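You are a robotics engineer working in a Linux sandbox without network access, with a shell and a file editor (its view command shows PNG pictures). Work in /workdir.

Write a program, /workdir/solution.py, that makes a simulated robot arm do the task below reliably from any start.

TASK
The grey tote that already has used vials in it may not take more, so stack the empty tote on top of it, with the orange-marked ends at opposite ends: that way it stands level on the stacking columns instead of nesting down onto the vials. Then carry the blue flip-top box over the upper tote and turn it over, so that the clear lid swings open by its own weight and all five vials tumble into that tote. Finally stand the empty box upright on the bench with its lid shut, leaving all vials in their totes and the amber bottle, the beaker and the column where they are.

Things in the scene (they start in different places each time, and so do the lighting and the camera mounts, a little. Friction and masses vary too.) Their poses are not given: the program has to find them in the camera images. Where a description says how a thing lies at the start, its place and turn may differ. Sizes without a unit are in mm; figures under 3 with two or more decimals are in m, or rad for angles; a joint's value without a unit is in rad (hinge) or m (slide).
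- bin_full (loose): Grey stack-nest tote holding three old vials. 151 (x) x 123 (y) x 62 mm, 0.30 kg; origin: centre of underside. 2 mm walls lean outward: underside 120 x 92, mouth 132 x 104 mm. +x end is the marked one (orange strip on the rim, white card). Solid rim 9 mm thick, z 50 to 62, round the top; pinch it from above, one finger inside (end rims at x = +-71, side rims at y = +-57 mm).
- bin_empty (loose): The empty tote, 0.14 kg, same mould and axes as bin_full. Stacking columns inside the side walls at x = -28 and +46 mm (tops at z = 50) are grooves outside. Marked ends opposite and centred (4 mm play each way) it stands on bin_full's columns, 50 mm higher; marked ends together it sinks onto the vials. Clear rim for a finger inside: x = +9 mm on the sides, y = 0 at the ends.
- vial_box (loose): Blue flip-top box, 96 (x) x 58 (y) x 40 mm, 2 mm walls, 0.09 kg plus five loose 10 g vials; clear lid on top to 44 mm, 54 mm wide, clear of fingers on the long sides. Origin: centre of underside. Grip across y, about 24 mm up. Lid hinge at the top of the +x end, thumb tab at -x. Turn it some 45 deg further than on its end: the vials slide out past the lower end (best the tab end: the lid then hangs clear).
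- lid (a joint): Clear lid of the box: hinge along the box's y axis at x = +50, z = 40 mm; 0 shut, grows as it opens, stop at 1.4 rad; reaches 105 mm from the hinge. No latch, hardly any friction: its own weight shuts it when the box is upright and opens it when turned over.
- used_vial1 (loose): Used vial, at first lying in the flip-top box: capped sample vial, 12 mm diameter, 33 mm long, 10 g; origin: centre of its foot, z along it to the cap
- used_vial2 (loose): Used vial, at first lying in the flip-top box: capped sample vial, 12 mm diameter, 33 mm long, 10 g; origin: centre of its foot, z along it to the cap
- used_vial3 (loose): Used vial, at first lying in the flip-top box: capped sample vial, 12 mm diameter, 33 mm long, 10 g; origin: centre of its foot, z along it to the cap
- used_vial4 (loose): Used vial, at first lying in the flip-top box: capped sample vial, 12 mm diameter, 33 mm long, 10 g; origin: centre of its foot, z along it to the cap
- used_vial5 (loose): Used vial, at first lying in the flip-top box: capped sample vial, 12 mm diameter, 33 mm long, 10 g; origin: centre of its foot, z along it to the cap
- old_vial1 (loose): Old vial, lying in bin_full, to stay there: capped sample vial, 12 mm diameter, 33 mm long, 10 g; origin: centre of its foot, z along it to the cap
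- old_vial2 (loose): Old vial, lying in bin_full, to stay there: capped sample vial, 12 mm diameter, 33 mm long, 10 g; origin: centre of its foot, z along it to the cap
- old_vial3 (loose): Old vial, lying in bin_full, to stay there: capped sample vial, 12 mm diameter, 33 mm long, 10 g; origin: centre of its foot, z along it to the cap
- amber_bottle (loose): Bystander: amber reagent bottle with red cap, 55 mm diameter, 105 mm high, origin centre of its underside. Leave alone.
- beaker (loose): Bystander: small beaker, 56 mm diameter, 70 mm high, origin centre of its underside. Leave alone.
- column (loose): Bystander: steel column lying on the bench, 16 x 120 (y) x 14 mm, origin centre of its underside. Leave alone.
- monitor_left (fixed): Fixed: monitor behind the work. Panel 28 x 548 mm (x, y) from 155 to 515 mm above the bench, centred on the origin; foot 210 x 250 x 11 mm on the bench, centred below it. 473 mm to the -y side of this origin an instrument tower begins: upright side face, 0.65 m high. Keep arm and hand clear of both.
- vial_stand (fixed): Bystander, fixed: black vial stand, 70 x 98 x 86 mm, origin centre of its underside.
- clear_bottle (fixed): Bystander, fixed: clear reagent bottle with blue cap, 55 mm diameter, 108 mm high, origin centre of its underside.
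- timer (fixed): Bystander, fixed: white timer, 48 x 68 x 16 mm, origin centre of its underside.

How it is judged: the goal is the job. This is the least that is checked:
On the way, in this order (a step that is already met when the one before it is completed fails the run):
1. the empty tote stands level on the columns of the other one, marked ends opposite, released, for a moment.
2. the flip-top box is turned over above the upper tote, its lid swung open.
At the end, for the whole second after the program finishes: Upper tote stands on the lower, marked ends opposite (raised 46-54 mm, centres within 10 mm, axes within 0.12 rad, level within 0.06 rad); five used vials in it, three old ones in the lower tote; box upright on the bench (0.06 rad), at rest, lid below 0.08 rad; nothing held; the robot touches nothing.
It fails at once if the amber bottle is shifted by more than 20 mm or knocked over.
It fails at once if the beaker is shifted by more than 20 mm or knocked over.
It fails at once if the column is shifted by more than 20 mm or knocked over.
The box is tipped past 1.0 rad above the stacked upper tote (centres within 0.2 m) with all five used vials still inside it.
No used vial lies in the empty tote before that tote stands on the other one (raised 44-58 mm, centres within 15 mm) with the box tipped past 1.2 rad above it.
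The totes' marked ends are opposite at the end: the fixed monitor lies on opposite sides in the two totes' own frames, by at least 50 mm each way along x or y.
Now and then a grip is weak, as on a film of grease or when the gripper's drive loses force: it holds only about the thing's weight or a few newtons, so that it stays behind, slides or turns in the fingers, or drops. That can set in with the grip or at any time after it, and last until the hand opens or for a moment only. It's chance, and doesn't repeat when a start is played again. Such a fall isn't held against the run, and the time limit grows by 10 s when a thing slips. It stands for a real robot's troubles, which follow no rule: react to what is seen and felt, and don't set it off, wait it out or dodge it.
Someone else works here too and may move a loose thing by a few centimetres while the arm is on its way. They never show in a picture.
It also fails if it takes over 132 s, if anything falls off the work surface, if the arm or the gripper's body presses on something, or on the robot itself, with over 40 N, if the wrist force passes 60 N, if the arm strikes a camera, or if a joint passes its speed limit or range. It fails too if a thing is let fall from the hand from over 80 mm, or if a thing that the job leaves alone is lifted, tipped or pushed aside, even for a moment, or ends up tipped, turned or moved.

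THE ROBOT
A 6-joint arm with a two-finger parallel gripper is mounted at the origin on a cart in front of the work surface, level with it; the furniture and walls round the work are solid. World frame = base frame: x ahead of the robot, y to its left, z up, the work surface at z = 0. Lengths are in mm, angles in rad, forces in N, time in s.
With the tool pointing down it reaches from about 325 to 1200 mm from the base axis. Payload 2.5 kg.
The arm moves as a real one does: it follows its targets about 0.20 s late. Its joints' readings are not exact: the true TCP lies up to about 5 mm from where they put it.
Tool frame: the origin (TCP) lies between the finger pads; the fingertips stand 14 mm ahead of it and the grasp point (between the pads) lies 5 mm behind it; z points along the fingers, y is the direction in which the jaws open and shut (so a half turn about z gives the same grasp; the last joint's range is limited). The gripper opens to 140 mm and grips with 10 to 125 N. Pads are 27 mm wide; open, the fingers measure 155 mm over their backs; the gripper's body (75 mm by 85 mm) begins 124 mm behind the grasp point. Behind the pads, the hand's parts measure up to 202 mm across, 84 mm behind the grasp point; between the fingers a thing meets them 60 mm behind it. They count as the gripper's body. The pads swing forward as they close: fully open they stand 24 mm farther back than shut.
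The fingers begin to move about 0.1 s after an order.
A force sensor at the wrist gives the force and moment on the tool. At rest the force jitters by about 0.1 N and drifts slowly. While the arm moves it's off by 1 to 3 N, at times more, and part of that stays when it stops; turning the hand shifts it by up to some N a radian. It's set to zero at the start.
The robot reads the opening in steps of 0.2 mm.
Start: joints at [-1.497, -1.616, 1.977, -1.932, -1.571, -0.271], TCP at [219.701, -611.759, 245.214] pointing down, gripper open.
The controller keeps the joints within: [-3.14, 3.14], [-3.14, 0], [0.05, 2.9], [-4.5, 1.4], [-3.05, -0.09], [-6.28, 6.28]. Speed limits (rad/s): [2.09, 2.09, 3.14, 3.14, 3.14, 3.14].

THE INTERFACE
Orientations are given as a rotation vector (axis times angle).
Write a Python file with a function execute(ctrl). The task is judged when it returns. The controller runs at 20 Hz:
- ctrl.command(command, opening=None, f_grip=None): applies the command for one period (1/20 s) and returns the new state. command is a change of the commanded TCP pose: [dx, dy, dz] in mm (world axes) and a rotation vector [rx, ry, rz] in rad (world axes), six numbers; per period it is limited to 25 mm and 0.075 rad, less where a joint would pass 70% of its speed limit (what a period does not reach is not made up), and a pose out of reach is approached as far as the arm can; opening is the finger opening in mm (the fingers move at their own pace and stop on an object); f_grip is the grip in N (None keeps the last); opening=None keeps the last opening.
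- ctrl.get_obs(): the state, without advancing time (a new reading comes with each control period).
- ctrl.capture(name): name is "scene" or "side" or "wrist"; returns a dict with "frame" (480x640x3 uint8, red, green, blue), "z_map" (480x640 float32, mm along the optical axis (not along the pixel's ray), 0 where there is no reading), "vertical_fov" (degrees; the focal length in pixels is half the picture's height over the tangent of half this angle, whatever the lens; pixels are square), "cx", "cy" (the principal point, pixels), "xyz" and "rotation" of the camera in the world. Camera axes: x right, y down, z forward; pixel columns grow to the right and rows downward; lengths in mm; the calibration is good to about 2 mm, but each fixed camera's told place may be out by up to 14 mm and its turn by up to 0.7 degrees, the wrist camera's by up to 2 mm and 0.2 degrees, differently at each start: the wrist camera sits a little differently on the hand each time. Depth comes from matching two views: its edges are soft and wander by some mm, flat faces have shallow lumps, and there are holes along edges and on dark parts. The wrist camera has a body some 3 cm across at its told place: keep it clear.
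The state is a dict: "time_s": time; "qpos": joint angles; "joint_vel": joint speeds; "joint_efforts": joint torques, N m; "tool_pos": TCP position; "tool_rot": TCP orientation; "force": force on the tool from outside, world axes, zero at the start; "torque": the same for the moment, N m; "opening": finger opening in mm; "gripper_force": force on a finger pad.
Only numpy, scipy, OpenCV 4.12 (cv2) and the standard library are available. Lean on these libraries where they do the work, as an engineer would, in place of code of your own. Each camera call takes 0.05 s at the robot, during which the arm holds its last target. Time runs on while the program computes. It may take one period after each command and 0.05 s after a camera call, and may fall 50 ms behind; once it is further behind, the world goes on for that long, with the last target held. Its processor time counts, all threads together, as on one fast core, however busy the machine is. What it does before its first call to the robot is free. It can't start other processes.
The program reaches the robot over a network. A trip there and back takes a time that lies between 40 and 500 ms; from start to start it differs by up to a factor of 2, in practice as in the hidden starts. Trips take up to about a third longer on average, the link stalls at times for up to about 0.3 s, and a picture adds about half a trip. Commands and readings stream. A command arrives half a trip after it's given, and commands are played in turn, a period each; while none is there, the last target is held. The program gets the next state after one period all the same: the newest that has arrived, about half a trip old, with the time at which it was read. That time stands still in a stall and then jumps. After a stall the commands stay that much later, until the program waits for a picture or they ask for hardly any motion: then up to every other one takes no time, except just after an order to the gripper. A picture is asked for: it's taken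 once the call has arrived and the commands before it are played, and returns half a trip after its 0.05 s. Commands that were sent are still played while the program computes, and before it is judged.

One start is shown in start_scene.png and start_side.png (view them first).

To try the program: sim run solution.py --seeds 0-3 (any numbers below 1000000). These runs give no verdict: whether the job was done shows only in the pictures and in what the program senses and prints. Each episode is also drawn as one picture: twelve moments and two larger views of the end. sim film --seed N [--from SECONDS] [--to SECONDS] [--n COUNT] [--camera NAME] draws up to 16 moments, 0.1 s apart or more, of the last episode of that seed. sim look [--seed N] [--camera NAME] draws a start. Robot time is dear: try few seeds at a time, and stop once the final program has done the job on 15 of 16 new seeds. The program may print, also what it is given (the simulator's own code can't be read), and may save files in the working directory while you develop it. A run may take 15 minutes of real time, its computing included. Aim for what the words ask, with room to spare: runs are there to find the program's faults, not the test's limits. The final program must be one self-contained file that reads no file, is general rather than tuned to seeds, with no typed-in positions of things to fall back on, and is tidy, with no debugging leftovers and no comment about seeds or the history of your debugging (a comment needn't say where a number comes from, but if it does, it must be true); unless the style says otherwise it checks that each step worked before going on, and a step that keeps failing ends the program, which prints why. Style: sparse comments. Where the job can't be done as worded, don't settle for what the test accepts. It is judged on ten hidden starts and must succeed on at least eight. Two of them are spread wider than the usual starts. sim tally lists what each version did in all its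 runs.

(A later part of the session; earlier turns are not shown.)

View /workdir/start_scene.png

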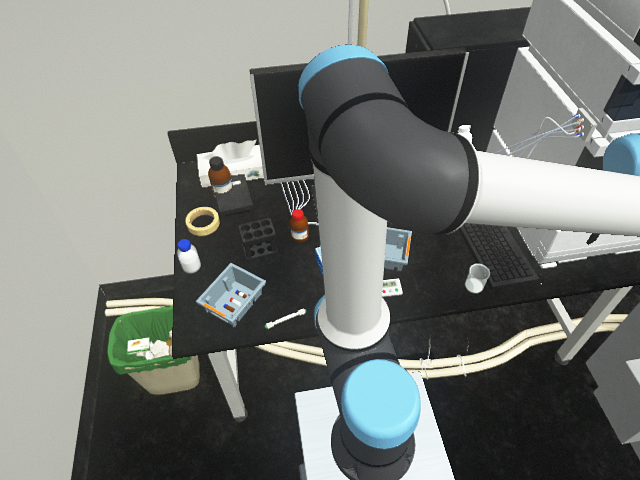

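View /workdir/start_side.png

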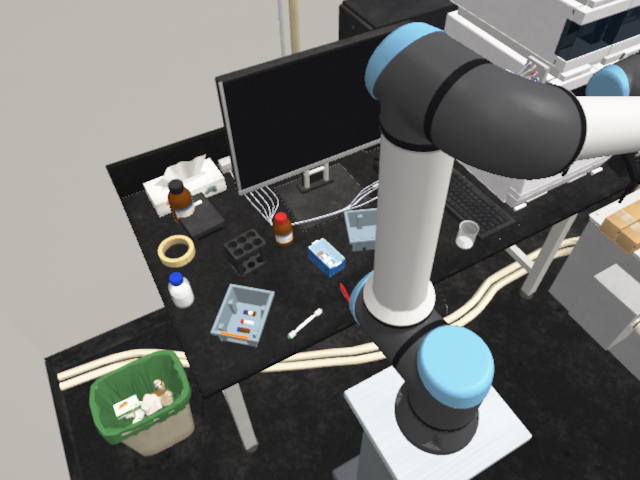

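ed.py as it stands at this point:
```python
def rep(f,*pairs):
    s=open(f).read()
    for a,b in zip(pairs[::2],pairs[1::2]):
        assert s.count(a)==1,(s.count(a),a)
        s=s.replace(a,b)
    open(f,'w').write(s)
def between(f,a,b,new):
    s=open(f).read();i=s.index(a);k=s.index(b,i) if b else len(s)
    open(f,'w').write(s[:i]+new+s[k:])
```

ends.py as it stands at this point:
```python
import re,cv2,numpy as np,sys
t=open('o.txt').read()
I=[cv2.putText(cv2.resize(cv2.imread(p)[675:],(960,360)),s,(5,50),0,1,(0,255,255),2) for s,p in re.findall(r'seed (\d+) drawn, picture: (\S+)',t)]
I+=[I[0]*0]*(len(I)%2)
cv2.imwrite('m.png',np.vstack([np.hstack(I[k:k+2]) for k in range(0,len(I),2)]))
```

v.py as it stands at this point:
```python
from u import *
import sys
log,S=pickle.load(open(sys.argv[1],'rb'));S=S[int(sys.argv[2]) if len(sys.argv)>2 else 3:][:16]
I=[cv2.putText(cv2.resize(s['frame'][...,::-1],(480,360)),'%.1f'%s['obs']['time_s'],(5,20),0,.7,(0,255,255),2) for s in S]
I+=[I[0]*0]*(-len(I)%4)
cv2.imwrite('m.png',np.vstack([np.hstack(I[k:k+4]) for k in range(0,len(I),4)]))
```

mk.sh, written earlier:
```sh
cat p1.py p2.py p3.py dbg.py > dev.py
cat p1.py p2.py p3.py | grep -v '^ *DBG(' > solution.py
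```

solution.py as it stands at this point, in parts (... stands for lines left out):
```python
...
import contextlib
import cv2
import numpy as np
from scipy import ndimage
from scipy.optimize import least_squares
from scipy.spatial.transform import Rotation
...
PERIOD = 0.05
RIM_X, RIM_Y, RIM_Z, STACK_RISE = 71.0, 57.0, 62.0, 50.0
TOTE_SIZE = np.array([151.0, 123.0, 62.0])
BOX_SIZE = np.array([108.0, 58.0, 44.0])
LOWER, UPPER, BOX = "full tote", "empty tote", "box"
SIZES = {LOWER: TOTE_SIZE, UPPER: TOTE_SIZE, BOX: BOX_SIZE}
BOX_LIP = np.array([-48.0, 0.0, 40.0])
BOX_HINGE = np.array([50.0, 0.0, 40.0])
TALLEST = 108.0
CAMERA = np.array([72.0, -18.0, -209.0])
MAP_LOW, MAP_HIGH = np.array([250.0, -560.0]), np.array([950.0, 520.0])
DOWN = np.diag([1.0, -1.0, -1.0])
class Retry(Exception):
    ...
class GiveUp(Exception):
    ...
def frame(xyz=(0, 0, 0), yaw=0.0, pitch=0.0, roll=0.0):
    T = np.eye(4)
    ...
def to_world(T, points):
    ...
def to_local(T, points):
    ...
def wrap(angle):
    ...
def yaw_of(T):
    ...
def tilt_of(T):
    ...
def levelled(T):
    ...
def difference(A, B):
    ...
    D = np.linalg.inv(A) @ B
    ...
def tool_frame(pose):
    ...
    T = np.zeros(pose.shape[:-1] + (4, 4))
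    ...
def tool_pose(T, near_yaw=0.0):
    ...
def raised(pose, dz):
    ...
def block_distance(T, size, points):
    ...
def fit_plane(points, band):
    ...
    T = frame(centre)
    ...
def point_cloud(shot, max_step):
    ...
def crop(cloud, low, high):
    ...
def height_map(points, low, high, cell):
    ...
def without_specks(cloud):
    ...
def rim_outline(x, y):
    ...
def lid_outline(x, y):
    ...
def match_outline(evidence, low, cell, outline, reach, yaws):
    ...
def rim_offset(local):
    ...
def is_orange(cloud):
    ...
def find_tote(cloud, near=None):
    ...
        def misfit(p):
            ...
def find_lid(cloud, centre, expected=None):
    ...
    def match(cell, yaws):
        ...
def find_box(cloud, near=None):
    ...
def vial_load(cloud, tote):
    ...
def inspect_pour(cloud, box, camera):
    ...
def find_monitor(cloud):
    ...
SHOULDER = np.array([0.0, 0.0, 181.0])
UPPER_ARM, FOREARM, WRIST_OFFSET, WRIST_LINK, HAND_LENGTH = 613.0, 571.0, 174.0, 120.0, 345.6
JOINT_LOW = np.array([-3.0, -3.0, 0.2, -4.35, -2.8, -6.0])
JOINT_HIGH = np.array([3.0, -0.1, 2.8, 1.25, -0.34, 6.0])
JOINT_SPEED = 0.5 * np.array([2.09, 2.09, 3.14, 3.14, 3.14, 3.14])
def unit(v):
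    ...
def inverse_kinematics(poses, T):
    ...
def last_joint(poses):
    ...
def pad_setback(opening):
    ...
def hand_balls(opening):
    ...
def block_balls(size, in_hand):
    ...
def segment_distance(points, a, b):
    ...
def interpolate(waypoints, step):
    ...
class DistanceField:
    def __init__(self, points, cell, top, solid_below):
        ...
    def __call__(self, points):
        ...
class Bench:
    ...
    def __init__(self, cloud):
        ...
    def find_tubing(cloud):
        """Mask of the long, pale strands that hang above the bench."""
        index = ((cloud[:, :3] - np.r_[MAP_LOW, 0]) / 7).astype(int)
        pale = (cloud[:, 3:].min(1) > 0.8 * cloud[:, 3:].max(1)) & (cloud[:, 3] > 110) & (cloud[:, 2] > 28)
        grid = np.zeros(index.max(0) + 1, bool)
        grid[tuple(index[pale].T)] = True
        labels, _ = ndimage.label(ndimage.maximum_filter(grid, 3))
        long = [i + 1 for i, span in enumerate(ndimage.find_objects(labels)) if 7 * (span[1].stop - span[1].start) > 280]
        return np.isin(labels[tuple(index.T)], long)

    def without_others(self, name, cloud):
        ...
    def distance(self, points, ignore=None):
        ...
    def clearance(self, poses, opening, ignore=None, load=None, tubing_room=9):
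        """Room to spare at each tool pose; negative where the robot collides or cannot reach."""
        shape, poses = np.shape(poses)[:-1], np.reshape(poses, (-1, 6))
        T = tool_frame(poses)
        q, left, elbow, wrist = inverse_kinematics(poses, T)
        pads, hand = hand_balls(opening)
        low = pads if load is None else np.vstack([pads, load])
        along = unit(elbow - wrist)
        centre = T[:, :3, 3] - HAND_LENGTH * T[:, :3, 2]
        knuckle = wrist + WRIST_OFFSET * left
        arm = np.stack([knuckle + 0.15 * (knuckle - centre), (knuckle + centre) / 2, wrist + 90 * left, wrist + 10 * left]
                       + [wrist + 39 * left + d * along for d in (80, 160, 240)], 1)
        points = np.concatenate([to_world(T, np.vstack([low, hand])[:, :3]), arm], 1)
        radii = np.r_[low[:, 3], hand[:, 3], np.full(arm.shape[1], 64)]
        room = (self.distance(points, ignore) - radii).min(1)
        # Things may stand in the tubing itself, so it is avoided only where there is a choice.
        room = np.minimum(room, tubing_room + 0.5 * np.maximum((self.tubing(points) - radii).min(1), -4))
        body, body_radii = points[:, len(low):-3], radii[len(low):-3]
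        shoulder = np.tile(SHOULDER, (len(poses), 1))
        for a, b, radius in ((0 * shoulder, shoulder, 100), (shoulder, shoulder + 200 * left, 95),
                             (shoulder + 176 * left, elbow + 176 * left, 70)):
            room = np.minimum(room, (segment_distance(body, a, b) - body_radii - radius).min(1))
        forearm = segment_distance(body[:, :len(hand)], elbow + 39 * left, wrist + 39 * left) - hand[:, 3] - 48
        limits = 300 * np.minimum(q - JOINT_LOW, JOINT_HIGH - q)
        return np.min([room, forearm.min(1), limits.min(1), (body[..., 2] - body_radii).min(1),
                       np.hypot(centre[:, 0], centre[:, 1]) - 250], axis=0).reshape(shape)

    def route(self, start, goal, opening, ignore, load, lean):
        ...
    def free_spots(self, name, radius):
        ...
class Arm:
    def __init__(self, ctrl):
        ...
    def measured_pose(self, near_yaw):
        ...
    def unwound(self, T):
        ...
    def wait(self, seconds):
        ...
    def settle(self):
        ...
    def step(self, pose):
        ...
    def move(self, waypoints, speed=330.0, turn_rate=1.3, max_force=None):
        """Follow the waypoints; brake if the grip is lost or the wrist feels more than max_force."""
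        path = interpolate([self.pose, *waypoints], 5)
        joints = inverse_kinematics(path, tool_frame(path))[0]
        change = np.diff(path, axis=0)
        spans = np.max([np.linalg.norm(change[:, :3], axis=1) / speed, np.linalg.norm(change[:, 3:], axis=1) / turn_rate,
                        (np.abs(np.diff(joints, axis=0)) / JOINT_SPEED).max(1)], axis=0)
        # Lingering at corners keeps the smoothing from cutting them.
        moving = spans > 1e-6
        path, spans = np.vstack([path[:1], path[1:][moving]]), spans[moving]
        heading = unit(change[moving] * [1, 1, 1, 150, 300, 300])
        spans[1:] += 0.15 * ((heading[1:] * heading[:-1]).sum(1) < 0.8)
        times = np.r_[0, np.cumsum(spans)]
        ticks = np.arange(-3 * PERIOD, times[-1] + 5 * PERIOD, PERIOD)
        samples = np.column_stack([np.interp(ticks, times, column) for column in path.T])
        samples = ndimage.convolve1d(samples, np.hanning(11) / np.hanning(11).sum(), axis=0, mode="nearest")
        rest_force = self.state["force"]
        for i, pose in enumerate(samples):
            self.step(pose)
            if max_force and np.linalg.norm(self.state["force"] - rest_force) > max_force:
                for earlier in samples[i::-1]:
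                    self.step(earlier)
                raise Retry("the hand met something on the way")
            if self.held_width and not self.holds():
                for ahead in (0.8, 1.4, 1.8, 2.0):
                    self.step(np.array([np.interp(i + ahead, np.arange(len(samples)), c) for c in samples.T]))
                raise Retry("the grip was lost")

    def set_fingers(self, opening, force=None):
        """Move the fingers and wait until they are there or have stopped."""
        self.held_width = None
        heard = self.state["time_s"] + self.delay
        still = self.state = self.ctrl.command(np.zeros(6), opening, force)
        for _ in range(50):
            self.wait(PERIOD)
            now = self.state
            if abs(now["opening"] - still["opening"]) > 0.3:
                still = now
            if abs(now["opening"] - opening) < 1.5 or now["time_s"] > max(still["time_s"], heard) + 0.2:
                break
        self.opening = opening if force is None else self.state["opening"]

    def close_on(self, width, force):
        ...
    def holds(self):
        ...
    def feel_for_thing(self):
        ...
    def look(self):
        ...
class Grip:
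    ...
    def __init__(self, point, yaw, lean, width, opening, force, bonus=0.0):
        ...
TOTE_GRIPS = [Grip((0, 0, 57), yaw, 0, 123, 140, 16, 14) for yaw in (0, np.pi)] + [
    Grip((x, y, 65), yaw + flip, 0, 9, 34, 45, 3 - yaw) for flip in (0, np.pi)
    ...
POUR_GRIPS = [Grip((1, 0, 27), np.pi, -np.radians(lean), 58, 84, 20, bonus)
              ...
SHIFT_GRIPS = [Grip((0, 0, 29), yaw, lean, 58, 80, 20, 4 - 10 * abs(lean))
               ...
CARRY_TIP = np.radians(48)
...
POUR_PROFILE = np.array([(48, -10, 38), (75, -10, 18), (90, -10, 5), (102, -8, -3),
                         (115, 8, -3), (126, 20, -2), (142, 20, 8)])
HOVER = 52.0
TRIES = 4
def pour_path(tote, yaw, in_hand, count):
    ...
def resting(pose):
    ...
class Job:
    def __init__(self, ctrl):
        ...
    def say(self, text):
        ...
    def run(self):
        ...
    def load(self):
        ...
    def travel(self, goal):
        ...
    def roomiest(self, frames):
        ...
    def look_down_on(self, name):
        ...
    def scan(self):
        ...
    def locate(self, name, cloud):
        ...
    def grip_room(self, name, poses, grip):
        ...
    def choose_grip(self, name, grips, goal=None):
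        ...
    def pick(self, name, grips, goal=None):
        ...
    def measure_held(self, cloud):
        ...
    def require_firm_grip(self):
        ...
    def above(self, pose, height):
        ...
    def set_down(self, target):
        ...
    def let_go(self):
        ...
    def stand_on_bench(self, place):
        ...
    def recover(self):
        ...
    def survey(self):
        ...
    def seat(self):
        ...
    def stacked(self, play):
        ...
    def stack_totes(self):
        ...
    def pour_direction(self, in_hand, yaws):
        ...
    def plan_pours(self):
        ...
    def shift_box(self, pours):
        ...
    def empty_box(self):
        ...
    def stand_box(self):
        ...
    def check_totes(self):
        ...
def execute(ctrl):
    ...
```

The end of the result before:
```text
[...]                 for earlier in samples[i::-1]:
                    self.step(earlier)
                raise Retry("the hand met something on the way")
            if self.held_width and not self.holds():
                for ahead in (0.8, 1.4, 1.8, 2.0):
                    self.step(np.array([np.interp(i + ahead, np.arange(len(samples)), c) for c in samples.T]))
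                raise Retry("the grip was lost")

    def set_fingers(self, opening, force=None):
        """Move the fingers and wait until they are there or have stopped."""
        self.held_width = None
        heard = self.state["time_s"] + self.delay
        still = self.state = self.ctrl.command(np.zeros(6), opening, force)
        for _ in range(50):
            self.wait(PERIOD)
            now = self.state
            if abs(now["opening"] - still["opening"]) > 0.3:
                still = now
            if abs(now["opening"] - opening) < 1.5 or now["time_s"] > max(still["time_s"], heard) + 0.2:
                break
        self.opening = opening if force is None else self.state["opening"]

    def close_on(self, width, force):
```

```bash
cd /workdir; python3 - <<'E'
from ed import *
rep('p2.py','''        long = [i + 1 for i, span in enumerate(ndimage.find_objects(labels)) if 7 * (span[1].stop - span[1].start) > 280]
''','''        long = [i + 1 for i, (_, y, _) in enumerate(ndimage.find_objects(labels)) if 7 * (y.stop - y.start) > 280]
''','''(knuckle + centre) / 2, wrist + 90 * left, wrist + 10 * left]
''','''(knuckle + centre) / 2]
                       + [wrist + d * left for d in (90, 10)]
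''','''/ speed, np.linalg.norm(change[:, 3:]''','''/ speed,
                        np.linalg.norm(change[:, 3:]''',
'''            if abs(now["opening"] - opening) < 1.5 or now["time_s"] > max(still["time_s"], heard) + 0.2:
''','''            stopped = now["gripper_force"] > 1 and now["time_s"] > max(still["time_s"], heard) + 0.2
            if stopped or abs(now["opening"] - opening) < 1.5:
''')
E
sh mk.sh; sim run solution.py --seeds 100-107 > o.txt; grep -v -E "drawn|printed|found both" o.txt; sim tally | tail -2; python3 ends.py
```

View /workdir/m.png

```text
seed 100: ran (76.93 s, 1.62 s of it while the program computed)
  peaks (forces smoothed over 0.04 s; joint_speed as a share of its limit): {'wrist_N': 6.1, 'joint_speed': 0.5}
      25.3 s  the totes are stacked
      42.9 s  turned the box for the pouring grip
      64.1 s  the lid swung open and the box is empty
      72.7 s  the box stands on the bench, lid shut
      75.3 s  about 5.1 vials by volume lie in the upper tote
      75.3 s  done
seed 101: ran (71.68 s, 1.58 s of it while the program computed)
  peaks (forces smoothed over 0.04 s; joint_speed as a share of its limit): {'wrist_N': 5.17, 'joint_speed': 0.5}
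      24.5 s  the totes are stacked
      38.6 s  turned the box for the pouring grip
      59.4 s  the lid swung open and the box is empty
      67.4 s  the box stands on the bench, lid shut
      70.1 s  about 4.8 vials by volume lie in the upper tote
      70.1 s  done
seed 102: ran (58.54 s, 1.33 s of it while the program computed)
  peaks (forces smoothed over 0.04 s; joint_speed as a share of its limit): {'wrist_N': 5.28, 'joint_speed': 0.5}; upsets: ['bin_empty was moved 26 mm at 10.0 s']
      26.9 s  the totes are stacked
      46.5 s  the lid swung open and the box is empty
      54.0 s  the box stands on the bench, lid shut
      57.0 s  about 5.2 vials by volume lie in the upper tote
      57.0 s  done
seed 103: ran (116.92 s, 1.97 s of it while the program computed)
  peaks (forces smoothed over 0.04 s; joint_speed as a share of its limit): {'wrist_N': 22.4, 'joint_speed': 0.48}; upsets: ['bin_empty was moved 18 mm at 10.2 s']
      28.3 s  stack_totes: the tote does not stand on the columns
      44.6 s  stack_totes: the tote does not stand on the columns
      60.1 s  the totes are stacked
      76.0 s  turned the box for the pouring grip
     100.6 s  the lid swung open and the box is empty
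     111.2 s  the box stands on the bench, lid shut
     115.2 s  about 4.6 vials by volume lie in the upper tote
     115.2 s  done
seed 104: ran (68.34 s, 1.72 s of it while the program computed)
  peaks (forces smoothed over 0.04 s; joint_speed as a share of its limit): {'wrist_N': 5.88, 'joint_speed': 0.49}
      25.5 s  the totes are stacked
      39.6 s  turned the box for the pouring grip
      57.0 s  the lid swung open and the box is empty
      64.2 s  the box stands on the bench, lid shut
      66.8 s  about 5.1 vials by volume lie in the upper tote
      66.8 s  done
seed 105: ran (66.71 s, 1.62 s of it while the program computed)
  peaks (forces smoothed over 0.04 s; joint_speed as a share of its limit): {'wrist_N': 4.89, 'joint_speed': 0.5}; upsets: ['bin_empty was moved 29 mm at 9.9 s']
      28.9 s  the totes are stacked
      51.2 s  the lid swung open and the box is empty
      61.0 s  the box stands on the bench, lid shut
      65.0 s  about 5.0 vials by volume lie in the upper tote
      65.0 s  done
seed 106: ran (60.82 s, 1.46 s of it while the program computed)
  peaks (forces smoothed over 0.04 s; joint_speed as a share of its limit): {'wrist_N': 6.68, 'joint_speed': 0.51}
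      25.3 s  the totes are stacked
      47.1 s  the lid swung open and the box is empty
      55.5 s  the box stands on the bench, lid shut
      59.2 s  about 4.4 vials by volume lie in the upper tote
      59.2 s  done
seed 107: ran (57.27 s, 1.15 s of it while the program computed)
  peaks (forces smoothed over 0.04 s; joint_speed as a share of its limit): {'wrist_N': 4.57, 'joint_speed': 0.5}
      24.8 s  the totes are stacked
      44.9 s  the lid swung open and the box is empty
      52.9 s  the box stands on the bench, lid shut
      55.7 s  about 4.7 vials by volume lie in the upper tote
      55.7 s  done
8 run
version 9, inj.py: 2 runs, on seeds 20-21; peak wrist force 7 N, highest fall 55 mm, largest shift of a thing to be left alone 0 mm
version 10, solution.py as it stands: 8 runs, on seeds 100-107; peak wrist force 22 N, highest fall 58 mm, largest shift of a thing to be left alone 0 mm
```

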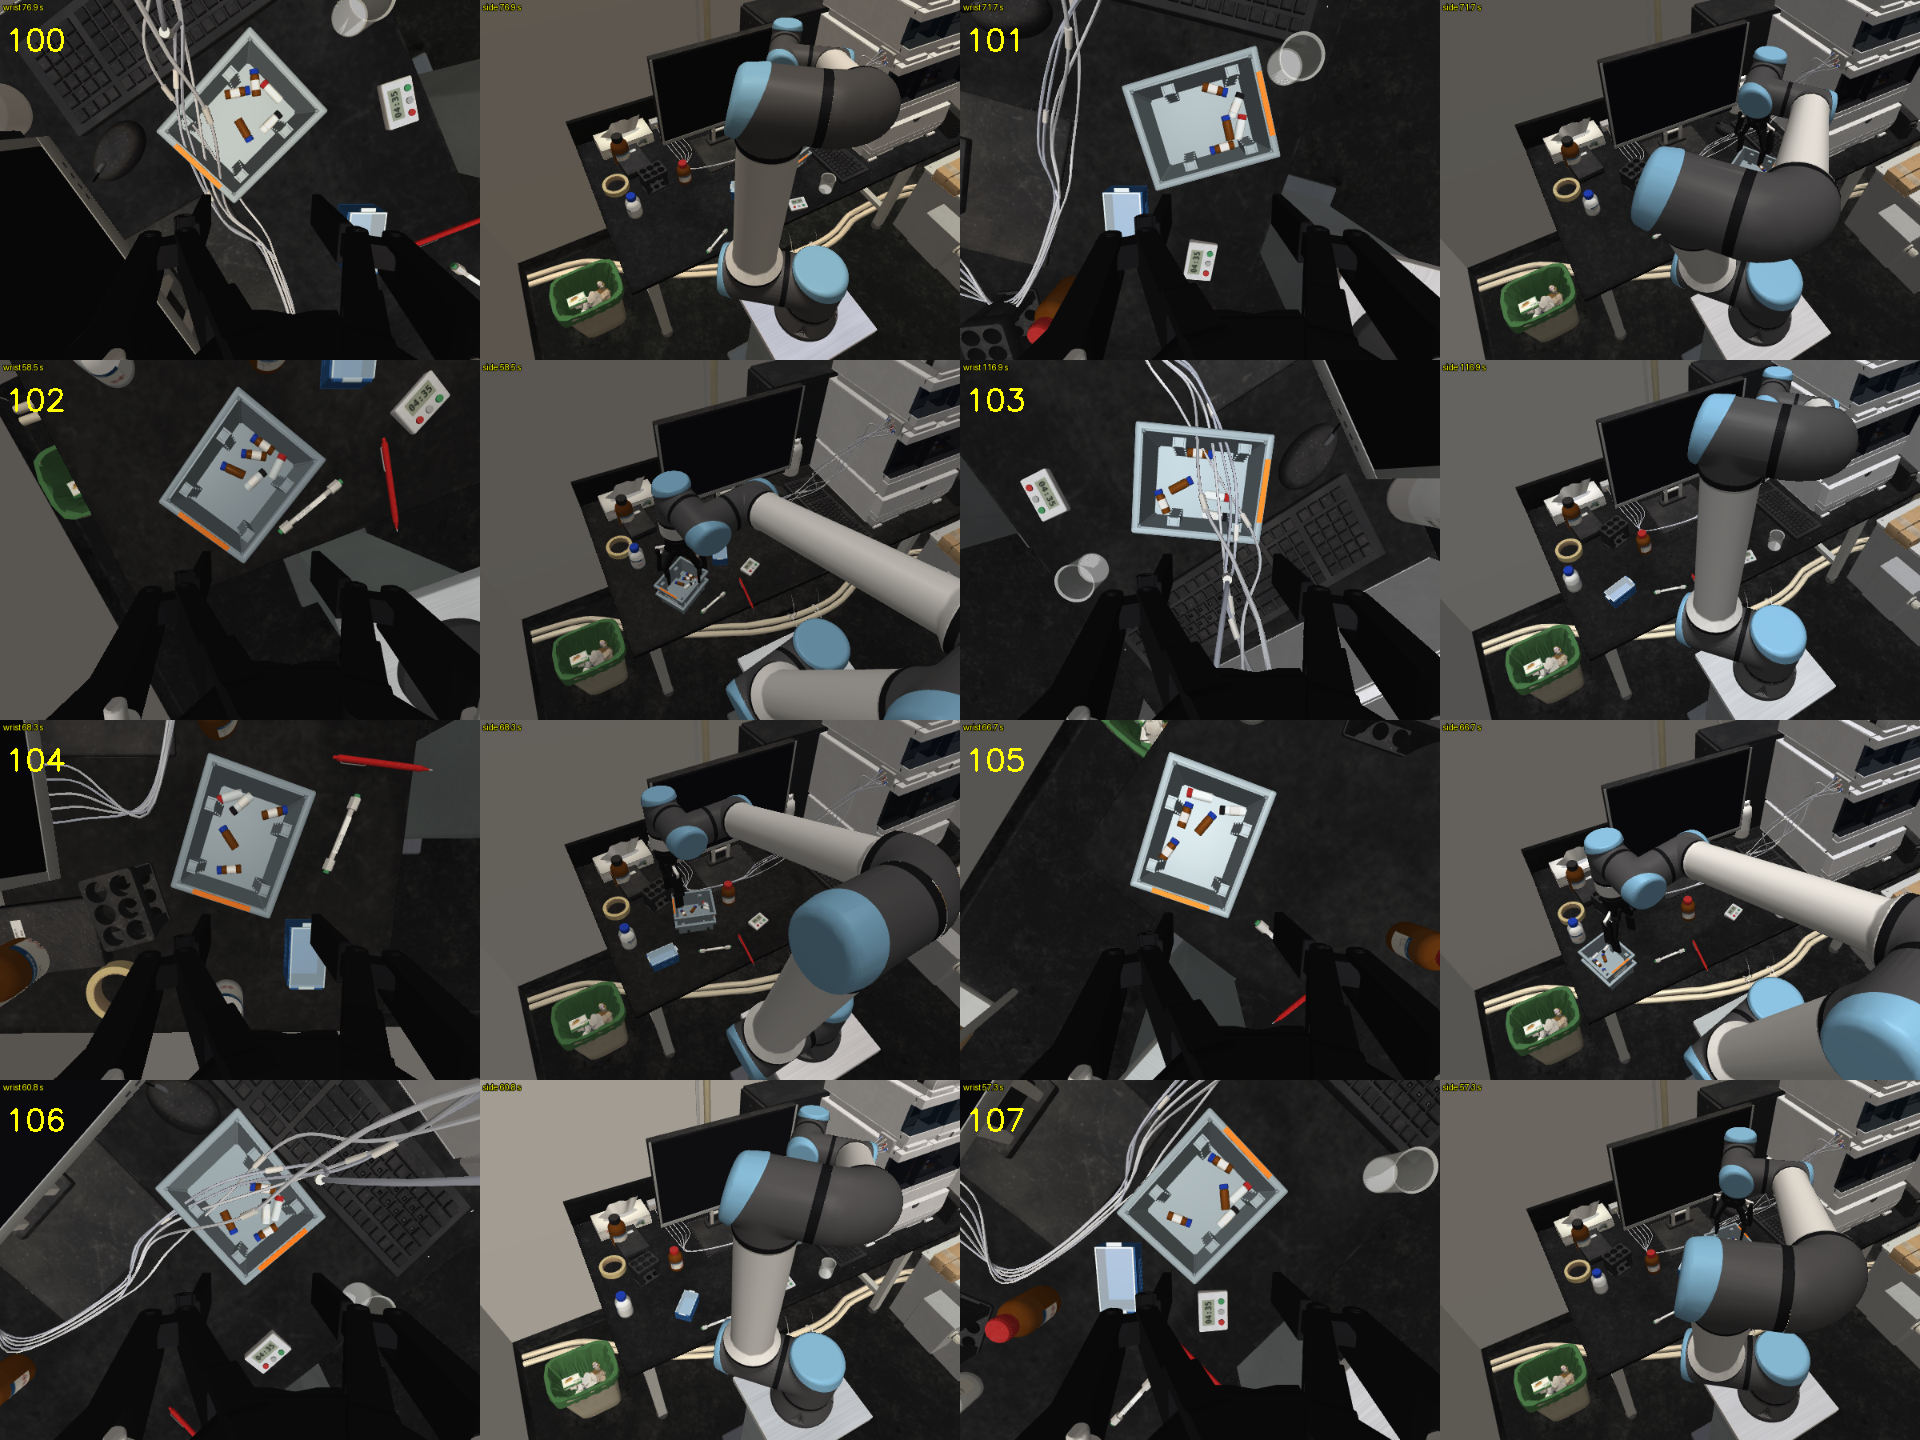

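```bash
cd /workdir; cat dev.py - > inj.py <<'E'

def _stop(self): raise GiveUp('test ends')
Job.empty_box=_stop
E
sim run inj.py --seeds 103 > o.txt; cat o.txt; f=$(grep -o 'd/r[0-9]*.pkl' o.txt); python3 v.py $f 0
```

View /workdir/m.png

```text
seed 103: ran (81.23 s, 1.87 s of it while the program computed)
  peaks (forces smoothed over 0.04 s; joint_speed as a share of its limit): {'wrist_N': 21.92, 'joint_speed': 0.37}; upsets: ['bin_empty was moved 18 mm at 10.3 s']
  printed:
       #7.0 rim 0.9
       #7.0 rim 0.62
       #7.0 lid 0.95 1.79
       7.0 s  found both totes and the box
       #7.0 rooms [11.7 11.7 -3.3  7.   9.  22.2  8.8  7.   9.  22.2]
       #11.6 rim 0.8
       #11.6 locate empty tote [ 503.  -144.     0.2   54.3   -0.3   -0.3] [18.97, 0.0]
       #11.6 rooms [11.7 11.7 -3.3  7.   9.  22.2  8.8  7.   9.  22.2]
       #13.3 rim 0.78
       #13.3 locate empty tote [ 502.9 -144.4    0.2   54.1   -0.2   -0.4] [0.42, 0.0]
       #15.9 closed 122.44 17.23 [-1.2  0.2  5.2]
       #17.7 rim 0.64
       #17.7 held [-1.   0.1 -0.7  0.2 -0.1 -0.3] 19.47
       #21.1 rim 0.5
       #21.1 held [-0.5  0.3 -0.   0.2  0.  -0. ] 19.51
       #21.1 rim 0.4
       #21.1 locate full tote [ 588.8 -310.    -0.2  144.     0.3    0. ] [4.55, 0.0]
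       #23.5 rim 0.51
       #23.5 held [ 0.3 -0.5  0.1 -0.2  0.   0. ] 19.51
       #26.8 down [-5.  4. 21.]
       #29.2 rim 0.7
       #29.2 locate empty tote [ 594.7 -314.    54.9  -36.4   -5.4    0.1] [7.69, 0.09]
      29.2 s  stack_totes: the tote does not stand on the columns
       #29.2 rooms [ 9.6  9.6 -4.2  7.   9.5 20.   7.5  7.   9.5 20. ]
       #31.0 rim 0.6
       #31.0 locate empty tote [ 594.4 -314.    55.2  -36.6   -5.3    0.1] [0.4, 0.0]
       #33.6 closed 122.44 17.82 [-1.4  0.7  3.2]
       #35.3 rim 0.49
       #35.3 held [-1.4  0.3 -0.8  0.2  0.1 -0. ] 19.47
       #37.7 rim 0.46
       #37.7 held [ 0.1  0.5  0.1  0.  -0.   0. ] 19.47
       #37.7 rim 0.42
       #37.7 locate full tote [ 591.1 -311.9   -0.2  143.8    0.3    0. ] [2.99, 0.0]
       #40.0 rim 0.47
       #40.0 held [-0.  -0.5  0.1  0.   0.  -0. ] 19.48
       #43.3 down [-4.8  3.7 20.6]
       #45.8 rim 0.61
       #45.8 locate empty tote [ 596.9 -315.9   54.9  -36.6   -5.3    0.1] [7.53, 0.09]
      45.8 s  stack_totes: the tote does not stand on the columns
       #45.8 rooms [ 8.5  8.5 -6.5  7.  10.6 18.9  7.4  7.  10.6 18.9]
       #47.6 rim 0.62
       #47.6 locate empty tote [ 596.7 -315.8   55.2  -36.6   -5.3    0.1] [0.43, 0.0]
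       #50.3 closed 122.44 17.85 [-1.3  0.7  3. ]
       #52.0 rim 0.51
       #52.0 held [-1.4  0.4 -0.8  0.1  0.1  0. ] 19.47
       #54.4 rim 0.47
       #54.4 held [ 0.1  0.3  0.  -0.  -0.1 -0. ] 19.48
       #54.4 rim 0.42
       #54.4 locate full tote [ 593.6 -313.7   -0.1  143.8    0.4    0. ] [3.08, 0.0]
       #56.7 rim 0.56
       #56.7 held [-0.  -0.3  0.1  0.1  0.  -0. ] 19.48
       #60.0 down [-4.8  3.5 20. ]
       #62.4 rim 0.6
       #62.4 locate empty tote [ 599.3 -317.7   54.9  -36.7   -5.3    0.1] [7.43, 0.09]
      62.4 s  stack_totes: the tote does not stand on the columns
       #62.4 rooms [ 7.3  7.3 -9.   7.  11.8 17.7  7.8  7.  11.8 17.7]
       #64.1 rim 0.61
       #64.1 locate empty tote [ 599.  -317.6   55.2  -36.6   -5.3    0.1] [0.41, 0.0]
       #66.7 closed 122.44 17.8 [-1.1  0.7  3.4]
       #68.7 rim 0.52
       #68.7 held [-1.4  0.3 -0.7  0.2  0.1 -0. ] 19.47
       #71.2 rim 0.53
       #71.2 held [ 0.1  0.5 -0.  -0.1 -0.  -0.1] 19.49
       #71.2 rim 0.35
       #71.2 locate full tote [ 596.3 -315.3   -0.   143.9    0.3    0.1] [3.15, 0.0]
       #73.8 rim 0.5
       #73.8 held [-0.1 -0.5  0.2  0.1  0.1  0. ] 19.49
       #77.1 down [-4.4  3.6 19.2]
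       #79.5 rim 0.66
       #79.5 locate empty tote [ 602.  -319.5   54.9  -36.4   -5.3    0.1] [7.52, 0.09]
      79.5 s  stack_totes: the tote does not stand on the columns
      79.5 s  stopped: stack_totes keeps failing: the tote does not stand on the columns
    saved d/r20379981.pkl
seed 103 drawn, picture: /workdir/pics/film_44_103.png
1 run
```

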